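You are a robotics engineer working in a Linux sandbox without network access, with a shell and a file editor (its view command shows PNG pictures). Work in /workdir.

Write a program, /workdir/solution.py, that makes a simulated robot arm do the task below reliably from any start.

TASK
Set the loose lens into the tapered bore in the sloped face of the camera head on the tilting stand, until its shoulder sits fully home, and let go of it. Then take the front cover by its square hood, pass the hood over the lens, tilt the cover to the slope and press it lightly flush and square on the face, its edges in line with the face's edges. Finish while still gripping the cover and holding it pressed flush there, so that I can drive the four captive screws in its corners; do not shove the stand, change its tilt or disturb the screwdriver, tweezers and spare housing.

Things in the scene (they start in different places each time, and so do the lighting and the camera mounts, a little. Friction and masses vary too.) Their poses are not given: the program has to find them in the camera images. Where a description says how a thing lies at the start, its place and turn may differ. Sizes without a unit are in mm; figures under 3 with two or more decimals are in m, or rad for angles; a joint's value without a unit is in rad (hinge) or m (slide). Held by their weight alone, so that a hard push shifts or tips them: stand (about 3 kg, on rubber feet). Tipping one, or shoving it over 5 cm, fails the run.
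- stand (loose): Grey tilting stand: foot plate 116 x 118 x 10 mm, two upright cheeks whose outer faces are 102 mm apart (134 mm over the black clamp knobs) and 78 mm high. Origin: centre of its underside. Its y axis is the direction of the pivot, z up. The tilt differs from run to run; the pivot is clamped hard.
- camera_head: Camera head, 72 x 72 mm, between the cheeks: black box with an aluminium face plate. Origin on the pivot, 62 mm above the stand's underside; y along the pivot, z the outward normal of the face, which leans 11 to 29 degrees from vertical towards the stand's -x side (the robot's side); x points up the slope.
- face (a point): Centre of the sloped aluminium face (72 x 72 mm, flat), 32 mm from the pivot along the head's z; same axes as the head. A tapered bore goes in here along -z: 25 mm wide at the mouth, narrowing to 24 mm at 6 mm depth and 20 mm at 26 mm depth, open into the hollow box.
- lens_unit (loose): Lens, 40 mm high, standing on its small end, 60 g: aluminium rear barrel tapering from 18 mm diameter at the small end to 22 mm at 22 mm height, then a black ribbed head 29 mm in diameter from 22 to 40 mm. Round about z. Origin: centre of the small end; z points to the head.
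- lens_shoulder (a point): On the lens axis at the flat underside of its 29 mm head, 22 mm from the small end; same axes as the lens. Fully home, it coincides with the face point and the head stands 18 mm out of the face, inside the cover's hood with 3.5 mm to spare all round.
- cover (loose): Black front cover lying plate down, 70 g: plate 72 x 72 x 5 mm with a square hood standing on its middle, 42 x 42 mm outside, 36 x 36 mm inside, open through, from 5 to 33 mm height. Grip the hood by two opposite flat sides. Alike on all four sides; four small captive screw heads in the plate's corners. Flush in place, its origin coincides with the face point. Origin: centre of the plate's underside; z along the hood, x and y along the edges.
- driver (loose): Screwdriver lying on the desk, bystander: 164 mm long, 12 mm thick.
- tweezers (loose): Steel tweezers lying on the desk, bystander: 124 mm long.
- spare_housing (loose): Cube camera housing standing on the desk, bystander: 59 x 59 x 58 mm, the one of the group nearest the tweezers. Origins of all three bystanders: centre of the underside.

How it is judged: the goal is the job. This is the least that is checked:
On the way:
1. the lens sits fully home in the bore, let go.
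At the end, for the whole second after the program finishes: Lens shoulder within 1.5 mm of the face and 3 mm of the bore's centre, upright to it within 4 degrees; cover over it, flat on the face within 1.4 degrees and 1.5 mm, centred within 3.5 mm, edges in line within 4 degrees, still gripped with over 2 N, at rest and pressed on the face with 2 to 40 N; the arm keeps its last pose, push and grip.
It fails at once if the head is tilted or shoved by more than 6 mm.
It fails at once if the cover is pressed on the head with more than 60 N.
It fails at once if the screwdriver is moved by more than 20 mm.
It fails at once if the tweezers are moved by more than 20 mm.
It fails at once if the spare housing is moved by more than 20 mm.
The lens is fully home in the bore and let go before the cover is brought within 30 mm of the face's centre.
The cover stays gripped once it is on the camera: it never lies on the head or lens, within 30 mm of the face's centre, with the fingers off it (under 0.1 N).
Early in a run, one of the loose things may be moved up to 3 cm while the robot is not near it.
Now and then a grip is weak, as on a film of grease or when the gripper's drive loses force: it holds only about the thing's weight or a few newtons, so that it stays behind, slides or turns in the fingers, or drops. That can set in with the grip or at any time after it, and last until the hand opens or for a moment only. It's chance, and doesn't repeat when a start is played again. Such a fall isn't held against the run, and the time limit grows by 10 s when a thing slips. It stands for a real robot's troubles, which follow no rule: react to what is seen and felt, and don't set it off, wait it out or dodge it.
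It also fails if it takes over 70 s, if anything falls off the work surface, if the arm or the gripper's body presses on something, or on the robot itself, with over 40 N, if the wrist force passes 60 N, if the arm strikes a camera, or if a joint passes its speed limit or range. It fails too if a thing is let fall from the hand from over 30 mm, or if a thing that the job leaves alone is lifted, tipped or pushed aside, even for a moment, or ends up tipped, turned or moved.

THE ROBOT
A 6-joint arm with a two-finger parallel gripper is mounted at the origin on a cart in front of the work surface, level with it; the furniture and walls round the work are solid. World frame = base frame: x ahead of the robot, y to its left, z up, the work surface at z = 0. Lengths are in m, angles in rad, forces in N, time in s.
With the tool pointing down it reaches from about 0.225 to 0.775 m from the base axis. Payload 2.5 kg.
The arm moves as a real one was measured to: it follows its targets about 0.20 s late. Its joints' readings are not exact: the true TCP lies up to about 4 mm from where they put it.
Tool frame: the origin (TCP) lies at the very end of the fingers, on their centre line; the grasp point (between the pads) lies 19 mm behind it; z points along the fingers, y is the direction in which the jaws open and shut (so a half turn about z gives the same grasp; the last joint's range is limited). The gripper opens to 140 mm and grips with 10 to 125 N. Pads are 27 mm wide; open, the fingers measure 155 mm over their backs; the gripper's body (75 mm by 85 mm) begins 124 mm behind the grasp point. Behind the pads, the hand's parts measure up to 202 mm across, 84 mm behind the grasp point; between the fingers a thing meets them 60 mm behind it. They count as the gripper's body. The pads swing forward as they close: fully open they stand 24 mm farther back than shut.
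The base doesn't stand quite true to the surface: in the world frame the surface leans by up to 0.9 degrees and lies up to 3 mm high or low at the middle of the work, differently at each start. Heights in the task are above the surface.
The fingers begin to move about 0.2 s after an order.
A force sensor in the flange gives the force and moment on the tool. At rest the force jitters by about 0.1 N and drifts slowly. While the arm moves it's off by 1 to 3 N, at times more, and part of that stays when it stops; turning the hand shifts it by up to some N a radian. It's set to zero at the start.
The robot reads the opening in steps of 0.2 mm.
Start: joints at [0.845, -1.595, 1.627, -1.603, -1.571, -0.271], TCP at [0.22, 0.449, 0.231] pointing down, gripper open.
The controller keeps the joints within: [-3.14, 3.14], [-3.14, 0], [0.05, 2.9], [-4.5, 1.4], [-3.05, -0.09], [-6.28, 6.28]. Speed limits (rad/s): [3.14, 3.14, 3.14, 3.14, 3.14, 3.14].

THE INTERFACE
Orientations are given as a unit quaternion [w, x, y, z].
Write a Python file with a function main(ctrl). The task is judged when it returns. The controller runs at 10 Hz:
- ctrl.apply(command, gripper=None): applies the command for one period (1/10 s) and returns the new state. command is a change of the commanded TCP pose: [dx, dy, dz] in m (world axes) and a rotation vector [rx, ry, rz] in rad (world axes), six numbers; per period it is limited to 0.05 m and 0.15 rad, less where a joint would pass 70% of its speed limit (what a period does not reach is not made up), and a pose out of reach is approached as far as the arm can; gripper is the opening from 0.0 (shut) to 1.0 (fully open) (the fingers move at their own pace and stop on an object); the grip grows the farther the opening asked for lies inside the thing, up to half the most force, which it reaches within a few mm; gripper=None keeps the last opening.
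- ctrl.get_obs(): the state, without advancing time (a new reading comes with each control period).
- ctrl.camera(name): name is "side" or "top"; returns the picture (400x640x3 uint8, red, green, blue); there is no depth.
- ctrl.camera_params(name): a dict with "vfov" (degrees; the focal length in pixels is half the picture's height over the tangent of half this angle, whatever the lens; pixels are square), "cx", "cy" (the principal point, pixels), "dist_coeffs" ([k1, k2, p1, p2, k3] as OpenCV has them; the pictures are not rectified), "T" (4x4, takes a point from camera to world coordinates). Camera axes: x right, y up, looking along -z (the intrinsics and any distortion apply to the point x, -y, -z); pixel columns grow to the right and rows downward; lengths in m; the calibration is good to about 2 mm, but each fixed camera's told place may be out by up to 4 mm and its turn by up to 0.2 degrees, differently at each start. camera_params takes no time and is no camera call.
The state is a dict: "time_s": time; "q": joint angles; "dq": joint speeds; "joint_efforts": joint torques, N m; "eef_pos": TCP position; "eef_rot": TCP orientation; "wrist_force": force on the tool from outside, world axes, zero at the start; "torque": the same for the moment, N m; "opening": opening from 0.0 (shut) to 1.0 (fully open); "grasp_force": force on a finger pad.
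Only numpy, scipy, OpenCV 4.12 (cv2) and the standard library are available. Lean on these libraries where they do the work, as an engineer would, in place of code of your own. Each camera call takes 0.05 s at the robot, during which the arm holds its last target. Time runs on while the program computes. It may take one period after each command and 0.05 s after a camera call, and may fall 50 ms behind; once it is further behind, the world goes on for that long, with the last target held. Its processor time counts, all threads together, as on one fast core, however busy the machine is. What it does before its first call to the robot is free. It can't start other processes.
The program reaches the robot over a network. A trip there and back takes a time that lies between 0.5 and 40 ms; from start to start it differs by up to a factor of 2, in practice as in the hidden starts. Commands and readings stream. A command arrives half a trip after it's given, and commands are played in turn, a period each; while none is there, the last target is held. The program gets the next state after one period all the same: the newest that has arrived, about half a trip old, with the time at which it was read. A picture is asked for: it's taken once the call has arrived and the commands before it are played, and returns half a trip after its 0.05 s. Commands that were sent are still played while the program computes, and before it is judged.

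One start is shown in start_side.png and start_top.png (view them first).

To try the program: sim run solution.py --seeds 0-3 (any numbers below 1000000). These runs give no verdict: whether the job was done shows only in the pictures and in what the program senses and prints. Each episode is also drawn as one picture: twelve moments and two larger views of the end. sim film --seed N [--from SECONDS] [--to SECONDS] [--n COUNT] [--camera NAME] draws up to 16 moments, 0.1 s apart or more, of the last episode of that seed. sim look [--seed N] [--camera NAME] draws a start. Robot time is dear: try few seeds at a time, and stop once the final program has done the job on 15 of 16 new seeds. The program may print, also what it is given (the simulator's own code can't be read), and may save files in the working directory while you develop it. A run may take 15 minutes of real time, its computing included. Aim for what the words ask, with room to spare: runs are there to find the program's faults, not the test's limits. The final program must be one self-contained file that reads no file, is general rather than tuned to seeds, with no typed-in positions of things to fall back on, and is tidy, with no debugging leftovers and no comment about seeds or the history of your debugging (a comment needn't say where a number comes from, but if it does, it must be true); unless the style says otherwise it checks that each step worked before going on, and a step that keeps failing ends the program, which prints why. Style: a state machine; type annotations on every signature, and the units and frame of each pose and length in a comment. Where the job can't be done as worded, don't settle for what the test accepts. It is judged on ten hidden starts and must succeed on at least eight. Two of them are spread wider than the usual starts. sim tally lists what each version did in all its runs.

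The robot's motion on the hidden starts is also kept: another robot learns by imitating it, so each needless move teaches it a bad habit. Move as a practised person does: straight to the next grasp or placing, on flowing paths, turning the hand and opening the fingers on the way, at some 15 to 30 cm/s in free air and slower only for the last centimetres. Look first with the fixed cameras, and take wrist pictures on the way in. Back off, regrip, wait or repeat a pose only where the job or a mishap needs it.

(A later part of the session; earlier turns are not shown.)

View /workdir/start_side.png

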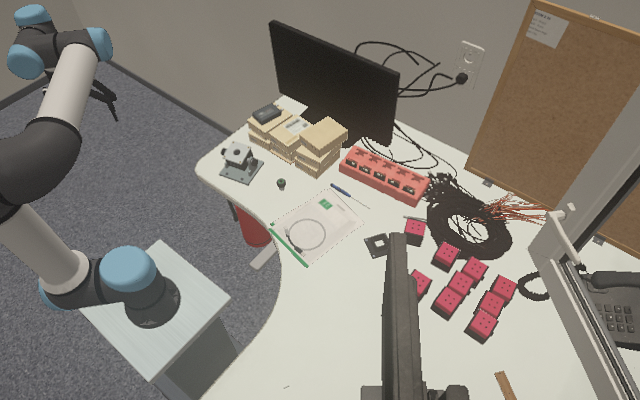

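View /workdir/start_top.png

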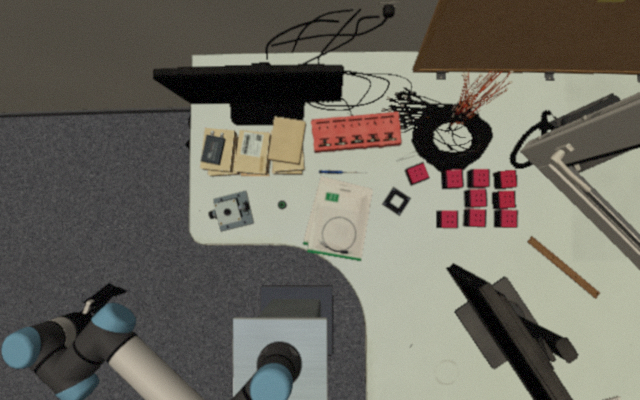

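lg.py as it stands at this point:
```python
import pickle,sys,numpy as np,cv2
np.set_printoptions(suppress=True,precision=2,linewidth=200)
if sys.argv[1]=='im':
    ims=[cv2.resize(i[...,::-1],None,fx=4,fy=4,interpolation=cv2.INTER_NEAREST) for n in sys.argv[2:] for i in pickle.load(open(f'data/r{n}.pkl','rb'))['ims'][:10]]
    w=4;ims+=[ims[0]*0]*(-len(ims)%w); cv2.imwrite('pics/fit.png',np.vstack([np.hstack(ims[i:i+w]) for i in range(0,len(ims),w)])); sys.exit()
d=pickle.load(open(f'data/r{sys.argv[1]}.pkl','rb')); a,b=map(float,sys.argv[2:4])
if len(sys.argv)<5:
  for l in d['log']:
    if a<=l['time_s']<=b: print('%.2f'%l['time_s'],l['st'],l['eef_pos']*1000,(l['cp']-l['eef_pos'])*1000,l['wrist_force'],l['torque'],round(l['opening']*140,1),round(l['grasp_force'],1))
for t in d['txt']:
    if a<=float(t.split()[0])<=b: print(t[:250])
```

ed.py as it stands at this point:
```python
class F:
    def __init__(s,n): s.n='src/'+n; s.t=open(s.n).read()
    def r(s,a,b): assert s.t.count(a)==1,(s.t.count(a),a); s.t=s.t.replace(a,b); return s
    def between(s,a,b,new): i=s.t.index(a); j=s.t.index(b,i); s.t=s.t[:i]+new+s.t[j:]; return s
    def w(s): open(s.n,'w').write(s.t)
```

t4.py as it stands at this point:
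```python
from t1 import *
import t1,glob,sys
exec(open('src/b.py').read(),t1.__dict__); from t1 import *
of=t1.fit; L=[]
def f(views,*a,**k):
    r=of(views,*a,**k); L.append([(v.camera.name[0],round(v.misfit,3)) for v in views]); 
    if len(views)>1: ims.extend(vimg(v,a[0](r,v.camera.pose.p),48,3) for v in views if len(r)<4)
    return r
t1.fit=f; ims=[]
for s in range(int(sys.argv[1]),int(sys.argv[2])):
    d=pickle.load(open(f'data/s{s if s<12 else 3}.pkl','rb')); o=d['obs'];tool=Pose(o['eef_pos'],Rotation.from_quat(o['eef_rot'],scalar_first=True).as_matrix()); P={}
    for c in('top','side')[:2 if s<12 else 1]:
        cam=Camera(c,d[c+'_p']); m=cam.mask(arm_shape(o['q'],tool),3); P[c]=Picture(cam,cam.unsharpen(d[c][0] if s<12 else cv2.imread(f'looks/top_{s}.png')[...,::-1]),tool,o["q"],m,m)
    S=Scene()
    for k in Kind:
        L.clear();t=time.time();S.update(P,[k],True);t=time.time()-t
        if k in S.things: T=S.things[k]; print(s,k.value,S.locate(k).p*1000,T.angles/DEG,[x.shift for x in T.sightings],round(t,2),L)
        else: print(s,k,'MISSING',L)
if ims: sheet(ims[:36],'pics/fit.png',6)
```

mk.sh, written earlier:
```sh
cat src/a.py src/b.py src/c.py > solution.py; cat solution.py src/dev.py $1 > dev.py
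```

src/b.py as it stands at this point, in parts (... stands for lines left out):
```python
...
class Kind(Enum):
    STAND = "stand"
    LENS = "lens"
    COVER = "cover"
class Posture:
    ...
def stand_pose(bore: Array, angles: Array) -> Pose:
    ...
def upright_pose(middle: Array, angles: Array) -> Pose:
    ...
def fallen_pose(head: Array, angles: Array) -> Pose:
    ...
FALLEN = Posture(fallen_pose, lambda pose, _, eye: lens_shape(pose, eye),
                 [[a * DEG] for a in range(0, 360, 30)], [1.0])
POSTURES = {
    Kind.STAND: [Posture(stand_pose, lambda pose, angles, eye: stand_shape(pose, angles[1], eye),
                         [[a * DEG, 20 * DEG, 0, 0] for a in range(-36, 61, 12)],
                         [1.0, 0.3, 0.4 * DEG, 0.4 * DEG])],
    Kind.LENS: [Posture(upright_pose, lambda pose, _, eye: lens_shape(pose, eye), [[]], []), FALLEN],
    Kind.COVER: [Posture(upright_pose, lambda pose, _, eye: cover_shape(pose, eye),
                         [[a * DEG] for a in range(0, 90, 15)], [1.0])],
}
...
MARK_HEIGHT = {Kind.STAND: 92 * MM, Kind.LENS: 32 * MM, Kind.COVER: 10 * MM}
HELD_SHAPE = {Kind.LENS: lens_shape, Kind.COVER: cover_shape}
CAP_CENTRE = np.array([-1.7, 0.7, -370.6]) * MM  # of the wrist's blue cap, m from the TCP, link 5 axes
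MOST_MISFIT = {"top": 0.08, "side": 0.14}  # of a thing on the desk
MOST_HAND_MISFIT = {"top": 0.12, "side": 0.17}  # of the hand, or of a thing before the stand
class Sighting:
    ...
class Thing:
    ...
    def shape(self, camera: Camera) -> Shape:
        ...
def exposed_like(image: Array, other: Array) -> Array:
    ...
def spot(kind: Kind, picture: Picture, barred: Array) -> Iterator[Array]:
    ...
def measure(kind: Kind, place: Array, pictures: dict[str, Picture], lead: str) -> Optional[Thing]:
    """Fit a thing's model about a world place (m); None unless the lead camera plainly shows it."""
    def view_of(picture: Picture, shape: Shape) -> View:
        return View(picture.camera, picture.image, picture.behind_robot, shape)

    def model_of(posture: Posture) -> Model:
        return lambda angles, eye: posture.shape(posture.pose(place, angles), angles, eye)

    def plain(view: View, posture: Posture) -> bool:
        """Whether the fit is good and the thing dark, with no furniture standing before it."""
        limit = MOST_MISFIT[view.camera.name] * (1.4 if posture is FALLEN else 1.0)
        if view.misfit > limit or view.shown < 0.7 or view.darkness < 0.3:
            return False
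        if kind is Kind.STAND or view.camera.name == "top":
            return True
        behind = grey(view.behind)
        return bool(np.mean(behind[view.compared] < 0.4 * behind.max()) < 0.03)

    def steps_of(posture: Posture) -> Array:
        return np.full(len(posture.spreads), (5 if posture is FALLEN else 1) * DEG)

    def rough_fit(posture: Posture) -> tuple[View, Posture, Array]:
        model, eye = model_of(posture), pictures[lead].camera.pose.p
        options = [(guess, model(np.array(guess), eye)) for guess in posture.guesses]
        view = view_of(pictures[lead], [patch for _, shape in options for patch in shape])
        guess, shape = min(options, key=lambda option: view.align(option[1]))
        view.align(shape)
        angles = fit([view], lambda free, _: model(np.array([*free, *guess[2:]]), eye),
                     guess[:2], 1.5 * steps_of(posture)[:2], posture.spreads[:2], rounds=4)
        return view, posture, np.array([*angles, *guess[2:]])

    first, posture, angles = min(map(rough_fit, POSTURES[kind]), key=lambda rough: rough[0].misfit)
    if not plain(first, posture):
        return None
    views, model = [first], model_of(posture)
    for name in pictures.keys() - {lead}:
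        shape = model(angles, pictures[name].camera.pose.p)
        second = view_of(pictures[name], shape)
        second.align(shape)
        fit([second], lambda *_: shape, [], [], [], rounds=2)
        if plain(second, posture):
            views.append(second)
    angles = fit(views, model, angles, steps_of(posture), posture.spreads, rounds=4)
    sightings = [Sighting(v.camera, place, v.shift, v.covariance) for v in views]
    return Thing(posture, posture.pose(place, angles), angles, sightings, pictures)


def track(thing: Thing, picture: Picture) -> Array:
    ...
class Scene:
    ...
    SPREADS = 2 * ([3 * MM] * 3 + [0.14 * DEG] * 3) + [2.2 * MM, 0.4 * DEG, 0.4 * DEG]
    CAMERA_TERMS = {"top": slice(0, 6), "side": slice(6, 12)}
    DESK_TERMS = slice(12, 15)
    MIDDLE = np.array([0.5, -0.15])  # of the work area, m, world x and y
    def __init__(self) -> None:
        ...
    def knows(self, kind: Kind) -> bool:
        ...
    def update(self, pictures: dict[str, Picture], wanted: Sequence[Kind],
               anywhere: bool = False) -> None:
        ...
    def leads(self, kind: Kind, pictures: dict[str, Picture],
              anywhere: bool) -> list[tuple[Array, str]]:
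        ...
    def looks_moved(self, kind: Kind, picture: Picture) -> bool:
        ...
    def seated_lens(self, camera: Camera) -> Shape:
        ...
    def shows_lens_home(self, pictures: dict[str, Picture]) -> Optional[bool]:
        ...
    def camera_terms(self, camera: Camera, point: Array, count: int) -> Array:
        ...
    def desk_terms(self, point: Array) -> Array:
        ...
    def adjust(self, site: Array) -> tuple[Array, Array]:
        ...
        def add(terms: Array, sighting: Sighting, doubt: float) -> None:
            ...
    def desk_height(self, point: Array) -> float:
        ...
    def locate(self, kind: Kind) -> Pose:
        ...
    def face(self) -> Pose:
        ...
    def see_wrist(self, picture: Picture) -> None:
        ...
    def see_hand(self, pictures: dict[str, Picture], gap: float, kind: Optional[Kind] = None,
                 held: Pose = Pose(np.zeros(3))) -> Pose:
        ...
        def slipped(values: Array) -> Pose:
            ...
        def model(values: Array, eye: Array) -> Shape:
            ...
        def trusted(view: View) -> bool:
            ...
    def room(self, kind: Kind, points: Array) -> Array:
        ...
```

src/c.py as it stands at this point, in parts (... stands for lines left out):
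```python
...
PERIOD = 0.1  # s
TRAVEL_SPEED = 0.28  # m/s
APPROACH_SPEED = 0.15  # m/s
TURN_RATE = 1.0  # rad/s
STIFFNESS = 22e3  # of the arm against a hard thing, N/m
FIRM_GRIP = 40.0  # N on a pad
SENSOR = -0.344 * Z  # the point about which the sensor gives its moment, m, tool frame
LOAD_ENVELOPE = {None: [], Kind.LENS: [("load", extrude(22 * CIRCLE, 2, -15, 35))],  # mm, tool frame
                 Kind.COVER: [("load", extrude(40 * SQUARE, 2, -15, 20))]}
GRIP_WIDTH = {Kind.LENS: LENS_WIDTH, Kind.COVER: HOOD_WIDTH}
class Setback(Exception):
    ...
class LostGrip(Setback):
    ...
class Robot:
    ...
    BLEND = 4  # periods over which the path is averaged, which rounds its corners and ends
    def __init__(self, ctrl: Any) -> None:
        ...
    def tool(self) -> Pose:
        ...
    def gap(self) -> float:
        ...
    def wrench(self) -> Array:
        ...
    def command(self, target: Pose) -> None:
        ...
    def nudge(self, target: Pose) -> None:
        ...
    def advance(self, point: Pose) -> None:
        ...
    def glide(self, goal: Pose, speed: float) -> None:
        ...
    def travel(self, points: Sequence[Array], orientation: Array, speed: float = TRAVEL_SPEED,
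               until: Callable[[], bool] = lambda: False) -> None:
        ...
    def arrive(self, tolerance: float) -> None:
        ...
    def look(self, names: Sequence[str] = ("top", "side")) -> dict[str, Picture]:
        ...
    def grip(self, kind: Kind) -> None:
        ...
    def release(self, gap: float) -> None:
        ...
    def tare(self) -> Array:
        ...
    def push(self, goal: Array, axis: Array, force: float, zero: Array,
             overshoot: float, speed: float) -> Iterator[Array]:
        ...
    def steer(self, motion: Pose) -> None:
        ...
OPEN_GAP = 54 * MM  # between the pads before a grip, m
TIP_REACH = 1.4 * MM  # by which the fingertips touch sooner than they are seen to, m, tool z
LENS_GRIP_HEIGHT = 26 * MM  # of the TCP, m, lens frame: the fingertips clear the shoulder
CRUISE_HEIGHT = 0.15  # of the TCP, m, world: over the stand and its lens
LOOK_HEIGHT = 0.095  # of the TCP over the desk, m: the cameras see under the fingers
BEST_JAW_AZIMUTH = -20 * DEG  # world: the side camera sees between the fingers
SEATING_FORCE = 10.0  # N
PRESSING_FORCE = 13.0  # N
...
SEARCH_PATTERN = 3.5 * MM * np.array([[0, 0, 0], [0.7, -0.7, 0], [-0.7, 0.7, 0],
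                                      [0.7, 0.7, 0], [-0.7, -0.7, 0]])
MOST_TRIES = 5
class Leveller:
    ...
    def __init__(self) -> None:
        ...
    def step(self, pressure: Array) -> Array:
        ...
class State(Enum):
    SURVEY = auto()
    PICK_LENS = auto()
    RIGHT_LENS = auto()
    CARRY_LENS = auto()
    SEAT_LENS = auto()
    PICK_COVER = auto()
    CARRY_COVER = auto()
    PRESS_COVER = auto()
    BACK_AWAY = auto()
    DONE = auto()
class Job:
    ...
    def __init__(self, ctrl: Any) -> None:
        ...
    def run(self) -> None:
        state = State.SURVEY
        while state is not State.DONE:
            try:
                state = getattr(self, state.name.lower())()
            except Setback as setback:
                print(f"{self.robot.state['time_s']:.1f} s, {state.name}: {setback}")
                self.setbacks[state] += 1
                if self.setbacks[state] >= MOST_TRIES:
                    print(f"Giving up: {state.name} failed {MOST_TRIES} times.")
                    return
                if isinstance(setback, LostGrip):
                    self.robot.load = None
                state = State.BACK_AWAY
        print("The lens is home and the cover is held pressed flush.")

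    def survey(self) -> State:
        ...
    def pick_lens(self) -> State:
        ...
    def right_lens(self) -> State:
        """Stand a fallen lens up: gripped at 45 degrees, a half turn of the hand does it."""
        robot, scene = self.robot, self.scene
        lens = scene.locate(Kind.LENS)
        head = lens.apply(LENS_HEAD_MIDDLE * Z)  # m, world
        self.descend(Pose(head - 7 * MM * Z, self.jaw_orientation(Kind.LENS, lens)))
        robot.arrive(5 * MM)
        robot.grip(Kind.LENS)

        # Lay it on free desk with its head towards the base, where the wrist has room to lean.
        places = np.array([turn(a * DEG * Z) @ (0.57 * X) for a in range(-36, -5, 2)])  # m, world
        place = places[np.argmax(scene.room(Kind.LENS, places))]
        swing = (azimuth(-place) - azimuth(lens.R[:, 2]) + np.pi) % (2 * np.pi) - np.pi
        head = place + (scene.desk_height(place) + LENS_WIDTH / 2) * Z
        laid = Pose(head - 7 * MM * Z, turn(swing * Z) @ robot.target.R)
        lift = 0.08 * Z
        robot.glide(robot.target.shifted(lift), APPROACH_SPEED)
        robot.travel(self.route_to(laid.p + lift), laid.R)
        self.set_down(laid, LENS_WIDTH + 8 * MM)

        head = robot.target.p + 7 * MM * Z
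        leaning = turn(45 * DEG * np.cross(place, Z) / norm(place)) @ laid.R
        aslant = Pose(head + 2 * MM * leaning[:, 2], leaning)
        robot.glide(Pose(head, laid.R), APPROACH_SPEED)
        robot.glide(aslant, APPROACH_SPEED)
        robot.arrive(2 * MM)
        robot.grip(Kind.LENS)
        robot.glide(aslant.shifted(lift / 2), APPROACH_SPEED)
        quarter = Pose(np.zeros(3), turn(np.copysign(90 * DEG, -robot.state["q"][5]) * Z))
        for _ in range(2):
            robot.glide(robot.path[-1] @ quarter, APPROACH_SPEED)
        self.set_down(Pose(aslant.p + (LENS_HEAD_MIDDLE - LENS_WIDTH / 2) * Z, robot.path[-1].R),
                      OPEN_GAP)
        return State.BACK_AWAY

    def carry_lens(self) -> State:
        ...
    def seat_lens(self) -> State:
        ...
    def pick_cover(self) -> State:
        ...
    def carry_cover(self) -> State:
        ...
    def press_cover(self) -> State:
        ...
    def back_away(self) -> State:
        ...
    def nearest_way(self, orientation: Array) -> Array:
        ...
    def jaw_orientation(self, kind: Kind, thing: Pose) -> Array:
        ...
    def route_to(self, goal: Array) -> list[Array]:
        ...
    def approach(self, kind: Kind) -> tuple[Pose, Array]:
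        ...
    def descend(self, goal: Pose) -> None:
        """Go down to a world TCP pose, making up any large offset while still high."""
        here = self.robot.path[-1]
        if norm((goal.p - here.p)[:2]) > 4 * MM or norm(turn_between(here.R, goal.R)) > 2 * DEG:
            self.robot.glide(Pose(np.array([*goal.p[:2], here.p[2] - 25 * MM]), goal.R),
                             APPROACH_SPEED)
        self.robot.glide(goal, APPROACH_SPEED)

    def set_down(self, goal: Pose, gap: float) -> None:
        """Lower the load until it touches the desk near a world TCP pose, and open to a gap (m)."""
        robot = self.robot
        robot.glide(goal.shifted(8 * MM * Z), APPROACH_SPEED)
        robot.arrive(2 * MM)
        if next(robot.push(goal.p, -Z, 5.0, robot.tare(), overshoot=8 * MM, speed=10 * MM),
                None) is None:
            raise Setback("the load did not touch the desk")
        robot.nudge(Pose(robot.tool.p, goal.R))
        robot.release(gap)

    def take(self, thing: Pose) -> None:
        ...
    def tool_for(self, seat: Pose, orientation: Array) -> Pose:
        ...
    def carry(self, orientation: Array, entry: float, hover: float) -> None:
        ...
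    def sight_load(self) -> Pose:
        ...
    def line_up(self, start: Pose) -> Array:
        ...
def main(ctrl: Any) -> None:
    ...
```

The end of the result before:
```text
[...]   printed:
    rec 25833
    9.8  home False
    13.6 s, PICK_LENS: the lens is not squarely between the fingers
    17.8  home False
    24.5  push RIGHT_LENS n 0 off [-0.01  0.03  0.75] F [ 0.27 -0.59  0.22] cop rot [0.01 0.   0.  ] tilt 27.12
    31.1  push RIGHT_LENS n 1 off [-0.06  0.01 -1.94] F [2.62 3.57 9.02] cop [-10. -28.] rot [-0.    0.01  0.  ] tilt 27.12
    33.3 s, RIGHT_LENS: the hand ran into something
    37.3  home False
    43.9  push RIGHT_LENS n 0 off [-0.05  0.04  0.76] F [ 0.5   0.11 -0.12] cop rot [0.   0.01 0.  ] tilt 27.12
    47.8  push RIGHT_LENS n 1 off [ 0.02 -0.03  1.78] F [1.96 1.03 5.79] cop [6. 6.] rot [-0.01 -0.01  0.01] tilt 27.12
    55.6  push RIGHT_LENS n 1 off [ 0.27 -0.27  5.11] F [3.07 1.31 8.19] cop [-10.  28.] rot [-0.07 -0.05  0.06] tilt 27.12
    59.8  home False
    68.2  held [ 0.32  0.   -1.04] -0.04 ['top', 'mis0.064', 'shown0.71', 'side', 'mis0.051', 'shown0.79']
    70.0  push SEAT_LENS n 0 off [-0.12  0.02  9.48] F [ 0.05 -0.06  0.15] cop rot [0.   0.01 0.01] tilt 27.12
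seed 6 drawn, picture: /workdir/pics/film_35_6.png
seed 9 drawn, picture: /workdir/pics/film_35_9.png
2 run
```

```bash
cd /workdir; python3 lg.py 25833 9 38 t | cut -c1-170; python3 lg.py 25833 31 33.6 | cut -c1-140|head -28; python3 - <<'E'
import pickle,numpy as np,cv2
d=pickle.load(open('data/r25833.pkl','rb')); fr=[f for f in d['frames'] if f[0]=='top' and any(abs(f[1]['time_s']-t)<.3 for t in(9.8,17.8,37.3))]
cv2.imwrite('pics/ex.png',cv2.resize(np.hstack([f[2][170:290,260:460,::-1] for f in fr]),None,fx=3,fy=3))
E
```

View /workdir/pics/ex.png

```text
9.6 SURVEY
9.8  fit home [] top sh[ 0.81 -2.17] ex[ 0.07 -0.27] d5.00 sd[0.29 0.28] mis0.264 shown1.00
9.8  home False
9.8  fit  [] top sh[0.28 0.14] ex[0. 0.] d5.00 sd[0.05 0.05] mis0.061 shown1.00
9.8  fit  [154.6] top sh[ 0.89 -0.22] ex[0. 0.] d5.00 sd[0.09 0.08] mis0.094 shown1.00
9.8  fit  [] side sh[5.9  2.13] ex[0. 0.] d5.00 sd[0.17 0.17] mis0.257 shown1.00
9.8  fit  [] top sh[0.3  0.14] ex[0. 0.] d5.00 sd[0.05 0.05] mis0.064 shown1.00
9.8  fit  [438.79] top sh[-0.71 -0.15] ex[0. 0.] d5.00 sd[0.02 0.02] mis0.038 shown1.00
9.8  fit  [] side sh[-0.08 -2.83] ex[0. 0.] d5.00 sd[0.02 0.01] mis0.059 shown0.97
9.8  fit  [438.11] top sh[-0.7  -0.13] ex[0. 0.] d5.00 sd[0.02 0.02] mis0.038 shown1.00 side sh[-0.09 -2.82] ex[0. 0.] d5.00 sd[0.02 0.01] mis0.057 shown0.97
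9.8 PICK_LENS
12.2  cap [array([1.02, 0.09])]
12.2  fit hand [0.12] side sh[-0.33 -0.96] ex[-0.19 -1.05] d0.32 sd[0.02 0.03] mis0.097 shown0.18
13.6 BACK_AWAY
17.7 SURVEY
17.8  fit home [] top sh[ 0.94 -2.25] ex[ 0.07 -0.27] d5.00 sd[0.3  0.28] mis0.266 shown1.00
17.8  fit home [] side sh[ 0.31 -2.69] ex[ 0.72 -2.57] d5.00 sd[0.18 0.2 ] mis0.291 shown1.00
17.8  home False
17.8  fit  [] top sh[ 0.34 -0.54] ex[0. 0.] d5.00 sd[0.07 0.07] mis0.071 shown1.00
17.8  fit  [244.62] top sh[ 1.03 -0.83] ex[0. 0.] d5.00 sd[0.05 0.05] mis0.070 shown1.00
17.8  fit  [] side sh[ 1.22 -1.33] ex[0. 0.] d5.00 sd[0.06 0.06] mis0.111 shown1.00
17.8  fit  [300.4] top sh[ 1.03 -0.78] ex[0. 0.] d5.00 sd[0.06 0.06] mis0.067 shown1.00 side sh[ 1.18 -1.32] ex[0. 0.] d5.00 sd[0.05 0.05] mis0.104 shown1.00
17.8  fit  [440.04] top sh[ 0.29 -0.14] ex[0. 0.] d5.00 sd[0.02 0.02] mis0.038 shown1.00
17.8  fit  [] side sh[ 0.63 -2.28] ex[0. 0.] d5.00 sd[0.02 0.01] mis0.059 shown1.00
17.8  fit  [437.17] top sh[ 0.31 -0.12] ex[0. 0.] d5.00 sd[0.02 0.02] mis0.038 shown1.00 side sh[ 0.64 -2.3 ] ex[0. 0.] d5.00 sd[0.02 0.01] mis0.056 shown1.00
17.8 PICK_LENS
21.4  cap [array([1.28, 0.25])]
21.4  fit hand [0.63] side sh[-0.2 -0.9] ex[-0.3  -1.01] d0.21 sd[0.04 0.11] mis0.050 shown0.05
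21.4 RIGHT_LENS
24.5  push RIGHT_LENS n 0 off [-0.01  0.03  0.75] F [ 0.27 -0.59  0.22] cop rot [0.01 0.   0.  ] tilt 27.12
31.1   bear [-0.94  0.02 -1.7 ] [2.62 3.57 9.02] [-10. -28.] [-0.    0.01  0.  ]
31.1  push RIGHT_LENS n 1 off [-0.06  0.01 -1.94] F [2.62 3.57 9.02] cop [-10. -28.] rot [-0.    0.01  0.  ] tilt 27.12
33.3 BACK_AWAY
37.2 SURVEY
37.3  fit home [] top sh[ 0.61 -1.64] ex[ 0.07 -0.27] d5.00 sd[0.36 0.33] mis0.271 shown1.00
37.3  fit home [] side sh[ 0.32 -2.79] ex[ 0.72 -2.57] d5.00 sd[0.17 0.18] mis0.293 shown1.00
37.3  home False
37.3  fit  [] top sh[-0.16  0.48] ex[0. 0.] d5.00 sd[0.05 0.05] mis0.074 shown1.00
37.3  fit  [2412.87] top sh[0.46 0.8 ] ex[0. 0.] d5.00 sd[0.05 0.05] mis0.064 shown1.00
37.3  fit  [] side sh[-0.08 -1.31] ex[0. 0.] d5.00 sd[0.06 0.07] mis0.139 shown1.00
37.3  fit  [2406.05] top sh[0.47 0.77] ex[0. 0.] d5.00 sd[0.05 0.05] mis0.064 shown1.00 side sh[-0.09 -1.31] ex[0. 0.] d5.00 sd[0.06 0.06] mis0.139 shown1.00
37.3  fit  [445.71] top sh[-0.72 -0.12] ex[0. 0.] d5.00 sd[0.02 0.02] mis0.039 shown1.00
37.3  fit  [] side sh[-0.08 -2.83] ex[0. 0.] d5.00 sd[0.02 0.01] mis0.060 shown1.00
37.3  fit  [438.91] top sh[-0.72 -0.14] ex[0. 0.] d5.00 sd[0.02 0.02] mis0.039 shown1.00 side sh[-0.09 -2.82] ex[0. 0.] d5.00 sd[0.02 0.01] mis0.057 shown1.00
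37.3 PICK_LENS
31.08 RIGHT_LENS [ 423.53 -381.39    5.49] [ 0.06 -0.01 -1.28] [-8.5   1.56  8.28] [ 0.84  0.98 -0.06] 24.9 65.7
31.18 RIGHT_LENS [ 423.57 -381.47    5.46] [-0.04  0.07  0.03] [-11.01   4.38  16.26] [ 1.9   1.88 -0.09] 24.9 69.8
31.28 RIGHT_LENS [ 423.58 -381.45    5.51] [-0.05  0.06 -0.02] [-9.11  2.19  9.27] [ 1.08  1.17 -0.07] 24.9 66.1
31.38 RIGHT_LENS [ 423.54 -381.38    5.55] [-0.01 -0.01 -0.06] [-7.8   0.55  4.82] [ 0.56  0.67 -0.05] 24.9 63.9
31.48 RIGHT_LENS [ 423.52 -381.37    5.47] [ 0.01 -0.02  0.02] [-6.27 -1.33  0.52] [-0.06  0.17  0.  ] 38.6 0.0
31.58 RIGHT_LENS [ 423.49 -381.37    5.55] [ 0.04 -0.02  3.51] [-6.7  -1.6   0.08] [-0.06  0.17 -0.  ] 39.0 0.0
31.68 RIGHT_LENS [ 423.53 -381.36    6.87] [ 0.02 -0.04  5.72] [-5.88 -1.56 -0.56] [-0.09  0.15 -0.01] 39.0 0.0
31.78 RIGHT_LENS [ 423.59 -381.51    9.48] [-0.02  0.08  6.63] [-6.24 -2.3  -0.08] [-0.1   0.14 -0.02] 39.0 0.0
31.88 RIGHT_LENS [ 423.78 -381.71   12.62] [-0.15  0.22  6.99] [-5.95 -1.63  0.2 ] [-0.06  0.19 -0.01] 39.0 0.0
31.98 RIGHT_LENS [ 424.   -382.03   15.73] [-0.31  0.49  3.79] [-5.86 -1.68 -0.35] [ 0.    0.23 -0.03] 39.0 0.0
32.08 RIGHT_LENS [ 424.36 -382.53   17.3 ] [-0.6   0.93  2.13] [-5.44 -2.04  0.13] [ 0.09  0.35 -0.05] 39.0 0.0
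32.18 RIGHT_LENS [ 424.66 -383.     17.44] [-0.83  1.34  1.9 ] [-5.78 -1.78 -0.85] [ 0.23  0.51 -0.07] 39.0 0.0
32.28 RIGHT_LENS [ 424.93 -383.45   17.03] [-1.04  1.73  2.23] [-6.   -2.57 -1.43] [ 0.37  0.65 -0.08] 39.0 0.0
32.38 RIGHT_LENS [ 425.19 -384.01   16.45] [-1.24  2.23  2.72] [-5.09 -2.26 -1.14] [ 0.49  0.77 -0.11] 39.0 0.0
32.48 RIGHT_LENS [ 425.39 -384.43   15.76] [-1.38  2.61  2.84] [-5.07 -2.41 -2.13] [ 0.63  0.91 -0.13] 39.0 0.0
32.58 RIGHT_LENS [ 425.26 -384.36   15.47] [-1.23  2.51  2.09] [-5.14 -2.56 -3.2 ] [ 0.76  1.05 -0.15] 39.0 0.0
32.68 RIGHT_LENS [ 424.88 -383.8    15.4 ] [-0.82  1.93  0.63] [-4.49 -3.06 -3.58] [ 0.84  1.13 -0.17] 39.0 0.0
32.78 RIGHT_LENS [ 424.44 -383.01   15.19] [-0.38  1.14 -1.16] [-4.39 -2.8  -3.67] [ 0.89  1.18 -0.18] 39.0 0.0
32.88 RIGHT_LENS [ 424.12 -382.37   14.51] [-0.06  0.51 -1.97] [-4.4  -3.12 -2.92] [ 0.74  1.07 -0.21] 39.0 0.3
32.98 RIGHT_LENS [ 424.14 -382.32   13.98] [-0.09  0.45 -2.45] [-6.88 -1.27  4.23] [ 0.21  0.7  -0.3 ] 39.0 3.6
33.08 RIGHT_LENS [ 424.28 -382.47   13.65] [-0.22  0.6  -2.62] [-12.51   4.15  14.62] [ 0.08  0.5  -0.29] 39.0 8.7
33.18 RIGHT_LENS [ 424.42 -382.62   13.55] [-0.36  0.76 -2.52] [-18.9   10.51  23.74] [ 0.03  0.41 -0.27] 39.0 13.4
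33.28 RIGHT_LENS [ 424.38 -382.63   13.51] [-2.32  1.32  3.  ] [-18.53  10.26  23.95] [ 0.    0.26 -0.2 ] 39.0 13.4
33.38 BACK_AWAY [ 423.69 -382.05   14.38] [-1.63  0.74  2.12] [-1.96 -5.1  -0.81] [ 0.18  0.25 -0.06] 39.0 1.1
33.48 BACK_AWAY [ 422.61 -381.52   15.24] [-0.55  0.21  1.26] [-3.9  -3.47 -2.97] [ 0.89  1.16 -0.18] 39.0 0.0
33.58 BACK_AWAY [ 422.24 -381.39   15.99] [-0.18  0.08  0.52] [-4.01 -3.59 -2.66] [ 0.89  1.16 -0.19] 53.5 0.0
31.1   bear [-0.94  0.02 -1.7 ] [2.62 3.57 9.02] [-10. -28.] [-0.    0.01  0.  ]
31.1  push RIGHT_LENS n 1 off [-0.06  0.01 -1.94] F [2.62 3.57 9.02] cop [-10. -28.] rot [-0.    0.01  0.  ] tilt 27.12
```

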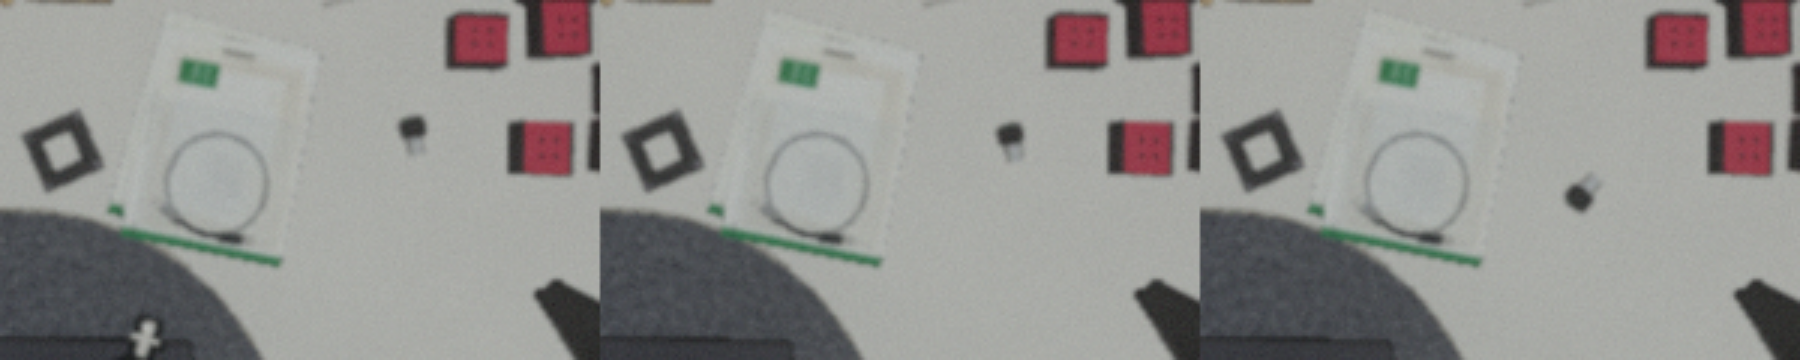

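```bash
cd /workdir; export OMP_NUM_THREADS=1 OPENBLAS_NUM_THREADS=1; python3 - <<'E'
from ed import F
b=F('b.py')
b.r('''        if kind is Kind.STAND or view.camera.name == "top":
''','''        if kind is Kind.LENS and posture is not FALLEN:  # It must show its green front ring.
            red, green, blue = (view.image[view.compared] / view.white).T
            if np.percentile(green - (red + blue) / 2, 88) < 0.04:
                return False
        if kind is Kind.STAND or view.camera.name == "top":
''')
b.between("    first, posture, angles = min(","    views, model = [first]",'''    fits = [rough for rough in map(rough_fit, POSTURES[kind]) if plain(*rough[:2])]
    if not fits:
        return None
    first, posture, angles = min(fits, key=lambda rough: rough[0].misfit)
''')
b.r("-370.6]","-371.5]")
b.w()
c=F('c.py')
c.r('''        if robot.touch_down(head - 7 * MM * Z, robot.tare(), overshoot=0.0):
            robot.nudge(robot.tool.shifted(4 * MM * Z))
        robot.grip(Kind.LENS)
''','''        self.grip_low(head - 6 * MM * Z)
''')
c.r('''        robot.glide(aslant, 20 * MM)
        robot.arrive(2 * MM)
        robot.grip(Kind.LENS)
''','''        self.grip_low(aslant.p)
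''')
c.r("lens)))\n        robot.arrive(3 * MM)\n","lens)))\n")
c.between("        self.set_down(Pose(aslant.p","        return State.BACK_AWAY",'''        # A lying lens may sag onto its thin end; leaning a little less allows for that.
        standing = turn(-6 * DEG * sideways) @ robot.path[-1].R
        self.set_down(Pose(aslant.p + (LENS_HEAD_MIDDLE - LENS_WIDTH / 2) * Z, standing), OPEN_GAP)
''')
c.r("        leaning = turn(45 * DEG * np.cross(place, Z) / norm(place))","        sideways = np.cross(place, Z) / norm(place)\n        leaning = turn(45 * DEG * sideways)")
c.r("    def set_down(",'''    def grip_low(self, goal: Array) -> None:
        """Grip a lying lens with the TCP at a world point (m), or as low as the desk allows."""
        robot = self.robot
        robot.arrive(MM)
        if robot.touch_down(goal, robot.tare(), overshoot=0.0):
            robot.nudge(Pose(robot.tool.p + 2.5 * MM * Z, robot.target.R))
        robot.grip(Kind.LENS)

    def set_down(''')
c.w()
E
python3 t4.py 0 24 | grep -E "MISS|lens" | cut -c1-60 | tr '\n' ';'; sh mk.sh "src/tip.py src/aft.py"; sim run dev.py --seeds 6; sh mk.sh src/aft.py; sim run dev.py --seeds 12-19 | grep -v -e drawn -e "is home and"
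```

```text
0 lens [557.86 -63.67   0.03] [] [array([-0.04,  0.26]), arr;1 lens [ 456.03 -465.15   -0.01] [] [array([-0.25, -0.39])] ;2 lens [ 615.43 -269.08   -0.52] [] [array([ 0.37, -0.37]), ;3 lens [432.06   0.42   0.03] [] [array([-0.01, -0.37]), arr;4 lens [516.   -65.15  -0.3 ] [] [array([-0.07, -0.21]), arr;5 lens [570.71 -74.18   0.21] [] [array([ 0.15, -0.14]), arr;6 lens [ 418.94 -440.53   -1.26] [] [array([0.14, 0.26]), ar;7 lens [ 486.36 -463.19    0.04] [] [array([ 0.16, -0.44])] ;8 lens [466.66 -40.86   0.18] [] [array([-0.28,  0.16]), arr;9 lens [ 454.74 -365.46    0.67] [] [array([ 0. , -0.1]), ar;10 lens [554.85  54.45   0.33] [] [array([-0.39, -0.22])] 0.;11 lens [477.08  48.35   0.61] [] [array([0.43, 0.31])] 0.14;12 lens [ 539.93 -345.82   -0.  ] [] [array([-0.28, -0.33])];13 lens [573.63  31.24   0.  ] [] [array([0.48, 0.01])] 0.07;14 lens [ 575.64 -314.8     0.  ] [] [array([0.12, 0.  ])] 0;15 lens [429.35 -22.67   0.  ] [] [array([0.04, 0.51])] 0.06;16 lens [ 564.46 -373.82   -0.  ] [] [array([0.04, 0.16])] 0;17 lens [ 392.11 -373.79    0.  ] [] [array([ 0.09, -0.49])];18 lens [ 422.67 -319.14    0.  ] [] [array([0.3 , 0.42])] 0;19 lens [ 421.93 -435.51    0.  ] [] [array([0.65, 0.14])] 0;20 lens [ 396.46 -394.22    0.  ] [] [array([0.27, 0.09])] 0;21 lens [566.45 -69.29   0.  ] [] [array([-0.18, -0.25])] 0.;22 lens [ 437.93 -475.57    0.  ] [] [array([0.66, 0.1 ])] 0;23 lens [ 583.46 -343.38   -0.  ] [] [array([-0.29,  0.55])];seed 6: ran (56.43 s, 2.03 s of it while the program computed)
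  peaks (forces smoothed over 0.04 s; joint_speed as a share of its limit): {'wrist_N': 19.15, 'joint_speed': 0.61}
  printed:
    rec 25833
    9.8  home False
    15.3  push RIGHT_LENS n 0 off [-0.02  0.04  0.86] F [0.01 0.36 0.09] cop rot [0.01 0.   0.  ] tilt 27.12
    21.8  push RIGHT_LENS n 1 off [-0.04 -0.01 -0.16] F [1.03 0.82 3.89] cop [24.  5.] rot [-0.    0.    0.01] tilt 27.12
    24.6  push RIGHT_LENS n 0 off [ 0.06 -0.1   1.3 ] F [0.98 1.6  4.3 ] cop rot [-0.04 -0.02  0.03] tilt 27.12
    30.3  push RIGHT_LENS n 1 off [ 0.32 -0.38  7.67] F [3.54 1.52 9.25] cop [-9. 27.] rot [-0.08 -0.06  0.06] tilt 27.12
    33.1  home False
    40.0  held [ 0.34  0.   -1.  ] -0.03 ['top', 'mis0.067', 'shown0.71', 'side', 'mis0.051', 'shown0.79']
    43.2  push SEAT_LENS n 3 off [ 0.03  0.25 -1.48] F [-3.02  0.44 10.41] cop [-5. -2.] [-4. -1.] rot [ 0.02 -0.03  0.02] tilt 27.12
    47.7  push PICK_COVER n 1 off [0.01 0.03 1.29] F [1.66 0.22 7.76] cop [-2. 41.] rot [ 0. -0.  0.] tilt 27.12
    50.3  held [-0.77  0.    0.8 ] 0.06 ['top', 'mis0.044', 'shown0.79', 'side', 'mis0.048', 'shown0.60']
    54.2  push PRESS_COVER n 14 off [ 0.6   0.07 -0.5 ] F [0.9  0.36 9.91] cop [ 9. 24.] [-6.  8.] rot [ 0.34 -0.16  0.01] tilt 27.12
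    The lens is home and the cover is held pressed flush.
    END F [9.76 9.53 9.54 9.4 ] grip 63 cover [ 0.47 -0.54  0.78] yaw 0.02 standshift [-0.    0.04] [ 0.01 -0.01]
seed 6 drawn, picture: /workdir/pics/film_36_6.png
1 run
seed 12: ran (25.08 s, 1.57 s of it while the program computed)
  peaks (forces smoothed over 0.04 s; joint_speed as a share of its limit): {'wrist_N': 19.33, 'joint_speed': 0.25}
  printed:
    rec 21720
    3.5  MOVED Kind.LENS top
    9.6  held [-1.62  0.   -0.48] 0.02 ['top', 'mis0.058', 'shown0.59', 'side', 'mis0.058', 'shown0.22']
    13.0  push SEAT_LENS n 3 off [ 0.87  0.21 -2.23] F [0.08 0.15 9.71] cop [21.  6.] [23. -2.] rot [ 0.04 -0.13 -0.01] tilt 18.32
    17.1  push PICK_COVER n 1 off [ 0.12 -0.01  0.74] F [0.37 0.33 6.2 ] cop [ 34. -15.] rot [-0.   -0.02 -0.  ] tilt 18.32
    19.6  held [-1.83  0.    0.08] 0.13 ['top', 'mis0.080', 'shown0.51', 'side', 'mis0.062', 'shown0.39']
    23.1  push PRESS_COVER n 10 off [0.24 0.1  0.04] F [-1.91 -0.08 12.53] cop [-29.  -3.] [-17.  -7.] rot [-0.02  0.37  0.  ] tilt 18.32
    END F [13.07 13.27 13.34 13.48] grip 65 cover [ 0.15  0.38 -0.12] yaw 0.07 standshift [-0.04  0.01] [ 0.02 -0.04]
seed 13: ran (24.77 s, 1.58 s of it while the program computed)
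  peaks (forces smoothed over 0.04 s; joint_speed as a share of its limit): {'wrist_N': 16.52, 'joint_speed': 0.22}
  printed:
    rec 69239
    5.0  MOVED Kind.COVER top
    7.0  held [-0.63  0.   -0.34] 0.08 ['top', 'mis0.056', 'shown0.43', 'side', 'mis0.053', 'shown0.36']
    9.8  push SEAT_LENS n 3 off [0.39 0.02 0.64] F [-3.55 -0.32 13.47] cop [-7. -6.] [-9. -5.] rot [-0.   -0.08  0.01] tilt 12.68
    15.1  push PICK_COVER n 1 off [ 0.15 -0.12  1.03] F [0.21 1.79 7.52] cop [-3. -4.] rot [-0.03 -0.03  0.  ] tilt 12.68
    19.0  held [-2.69  0.    0.32] 0.14 ['top', 'mis0.050', 'shown0.43', 'side', 'mis0.069', 'shown0.55']
    22.6  push PRESS_COVER n 13 off [0.65 0.08 1.07] F [-1.43  0.07 15.15] cop [-38.   9.] [-9.  5.] rot [0.13 0.56 0.  ] tilt 12.68
    END F [14.13 13.66 13.43 13.03] grip 65 cover [ 0.62  0.18 -0.1 ] yaw -0.93 standshift [ 0.01 -0.06] [-0.   -0.01]
seed 14: ran (24.67 s, 1.18 s of it while the program computed)
  peaks (forces smoothed over 0.04 s; joint_speed as a share of its limit): {'wrist_N': 20.57, 'joint_speed': 0.24}
  printed:
    rec 4005
    4.4  MOVED Kind.COVER top
    9.2  held [-1.27  0.    0.11] 0.04 ['top', 'mis0.065', 'shown0.47', 'side', 'mis0.070', 'shown0.24']
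    12.3  push SEAT_LENS n 3 off [ 0.13 -0.03 -0.89] F [-6.19  1.13 17.2 ] cop [ 7. -8.] [ 3. -6.] rot [-0.02 -0.04  0.01] tilt 22.08
    16.3  push PICK_COVER n 1 off [ 0.25 -0.04  0.24] F [1.29 1.57 9.23] cop [ 43. -25.] rot [-0.02 -0.04  0.02] tilt 22.08
    18.8  held [-0.59  0.    0.21] 0.1 ['top', 'mis0.037', 'shown0.42', 'side', 'mis0.061', 'shown0.40']
    22.7  push PRESS_COVER n 17 off [ 0.41 -0.09  0.4 ] F [-0.53  0.21 13.57] cop [33.  3.] [-9. -0.] rot [ 0.09 -0.46  0.02] tilt 22.08
    END F [14.66 15.12 15.04 15.09] grip 65 cover [ 0.04 -0.02 -0.05] yaw 0.03 standshift [-0.03  0.01] [-0.03  0.  ]
seed 15: ran (17.06 s, 1.62 s of it while the program computed)
  peaks (forces smoothed over 0.04 s; joint_speed as a share of its limit): {'wrist_N': 1.66, 'joint_speed': 0.28}
  printed:
    rec 89159
    2.2  MOVED Kind.LENS top
    7.1  push RIGHT_LENS n 0 off [-0.02  0.02  0.79] F [ 0.35  0.54 -0.08] cop rot [0. 0. 0.] tilt 20.86
    7.6 s, RIGHT_LENS: the lens is not squarely between the fingers
    10.3  home False
    10.3 s, SURVEY: the lens is not to be seen lying free on the desk
    11.6  home False
    11.6 s, SURVEY: the lens is not to be seen lying free on the desk
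    12.9  home False
    12.9 s, SURVEY: the lens is not to be seen lying free on the desk
    14.3  home False
    14.3 s, SURVEY: the lens is not to be seen lying free on the desk
    15.6  home False
    15.6 s, SURVEY: the lens is not to be seen lying free on the desk
    Giving up: SURVEY failed 5 times.
seed 16: ran (24.39 s, 1.32 s of it while the program computed)
  peaks (forces smoothed over 0.04 s; joint_speed as a share of its limit): {'wrist_N': 24.36, 'joint_speed': 0.25}
  printed:
    rec 9238
    3.5  MOVED Kind.LENS top
    8.8  held [-0.44  0.   -0.73] 0.04 ['top', 'mis0.090', 'shown0.42', 'side', 'mis0.077', 'shown0.73']
    11.9  push SEAT_LENS n 3 off [ 0.26 -0.03 -1.97] F [-7.51  1.31 20.61] cop [10. -5.] [11. -6.] rot [-0.02 -0.05  0.01] tilt 21.63
    15.8  push PICK_COVER n 1 off [ 0.27 -0.08  0.96] F [1.06 1.11 8.22] cop [ 47. -28.] rot [-0.02 -0.05  0.01] tilt 21.63
    18.3  held [0.32 0.   0.69] 0.09 ['top', 'mis0.080', 'shown0.48', 'side', 'mis0.115', 'shown0.84']
    22.1  push PRESS_COVER n 13 off [ 0.45 -0.08 -0.58] F [-2.48  0.52 15.33] cop [-29.   5.] [-4. -4.] rot [0.08 0.09 0.02] tilt 21.63
    END F [14.14 12.99 12.64 12.32] grip 65 cover [ 0.4  -0.23 -0.08] yaw -0.43 standshift [ 0.08 -0.04] [ 0.   -0.02]
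seed 17: ran (24.83 s, 1.72 s of it while the program computed)
  peaks (forces smoothed over 0.04 s; joint_speed as a share of its limit): {'wrist_N': 15.48, 'joint_speed': 0.4}
  printed:
    rec 71874
    4.8  MOVED Kind.COVER top
    9.8  held [-2.08  0.   -0.53] 0.04 ['top', 'mis0.050', 'shown0.47', 'side', 'mis0.046', 'shown0.28']
    12.7  push SEAT_LENS n 3 off [ 0.51  0.07 -0.48] F [-3.24 -0.25 12.3 ] cop [15. -9.] [14. -3.] rot [ 0.   -0.09  0.01] tilt 15.19
    17.2  push PICK_COVER n 1 off [ 0.08 -0.    0.11] F [0.38 0.58 5.56] cop [10.  1.] rot [-0.   -0.01  0.  ] tilt 15.19
    19.9  held [ 0.87  0.   -0.05] 0.27 ['top', 'mis0.034', 'shown0.34', 'side', 'mis0.047', 'shown0.49']
    22.9  push PRESS_COVER n 8 off [0.41 0.18 1.1 ] F [-1.94  0.02 11.78] cop [-2. 11.] [-2. 17.] rot [ 0.12 -0.06  0.01] tilt 15.19
    END F [12.16 12.26 12.18 12.47] grip 65 cover [0.01 0.   0.19] yaw -0.35 standshift [ 0.01 -0.04] [0.01 0.01]
seed 18: ran (24.91 s, 2.03 s of it while the program computed)
  peaks (forces smoothed over 0.04 s; joint_speed as a share of its limit): {'wrist_N': 16.65, 'joint_speed': 0.29}
  printed:
    rec 62641
    3.5  MOVED Kind.COVER top
    9.4  held [-0.3   0.   -0.43] 0.02 ['top', 'mis0.072', 'shown0.70', 'side', 'mis0.045', 'shown0.43']
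    12.4  push SEAT_LENS n 3 off [ 0.18  0.09 -0.82] F [-2.67 -1.1   9.23] cop [21.  5.] [22.  7.] rot [ 0.01 -0.04  0.  ] tilt 28.2
    16.3  push PICK_COVER n 1 off [ 0.19 -0.04  2.12] F [1.97 0.62 7.2 ] cop [ 29. -17.] rot [-0.01 -0.03  0.01] tilt 28.2
    19.0  held [-1.32  0.   -0.5 ] 0.17 ['top', 'mis0.072', 'shown0.63', 'side', 'mis0.088', 'shown0.62']
    22.7  push PRESS_COVER n 11 off [0.58 0.24 0.12] F [-1.69 -0.29 14.87] cop [18. 22.] [1. 5.] rot [ 0.32 -0.31 -0.  ] tilt 28.2
    END F [14.77 14.6  14.52 14.41] grip 65 cover [ 0.56  0.42 -0.45] yaw 0.21 standshift [-0.06  0.02] [0.01 0.02]
seed 19: ran (25.11 s, 1.42 s of it while the program computed)
  peaks (forces smoothed over 0.04 s; joint_speed as a share of its limit): {'wrist_N': 18.92, 'joint_speed': 0.3}
  printed:
    rec 19399
    3.7  MOVED Kind.COVER top
    10.0  held [-1.12  0.   -0.16] 0.06 ['top', 'mis0.059', 'shown0.56', 'side', 'mis0.044', 'shown0.30']
    12.9  push SEAT_LENS n 3 off [0.24 0.07 0.01] F [-4.88 -2.02 14.86] cop [7. 5.] [8. 4.] rot [ 0.01 -0.06  0.01] tilt 17.11
    16.9  push PICK_COVER n 1 off [ 0.27 -0.06  0.31] F [0.24 0.04 9.27] cop [42. 10.] rot [-0.01 -0.05  0.  ] tilt 17.11
    19.4  held [-1.91  0.   -0.5 ] -0.03 ['top', 'mis0.051', 'shown0.50', 'side', 'mis0.059', 'shown0.48']
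    23.0  push PRESS_COVER n 13 off [0.16 0.09 1.18] F [-1.86 -0.18 12.62] cop [-25.  -9.] [  1. -10.] rot [-0.1   0.05 -0.  ] tilt 17.11
    END F [12.28 11.9  12.06 11.56] grip 65 cover [ 0.08  0.32 -0.07] yaw -0.03 standshift [-0.07 -0.01] [0.02 0.01]
8 run
```

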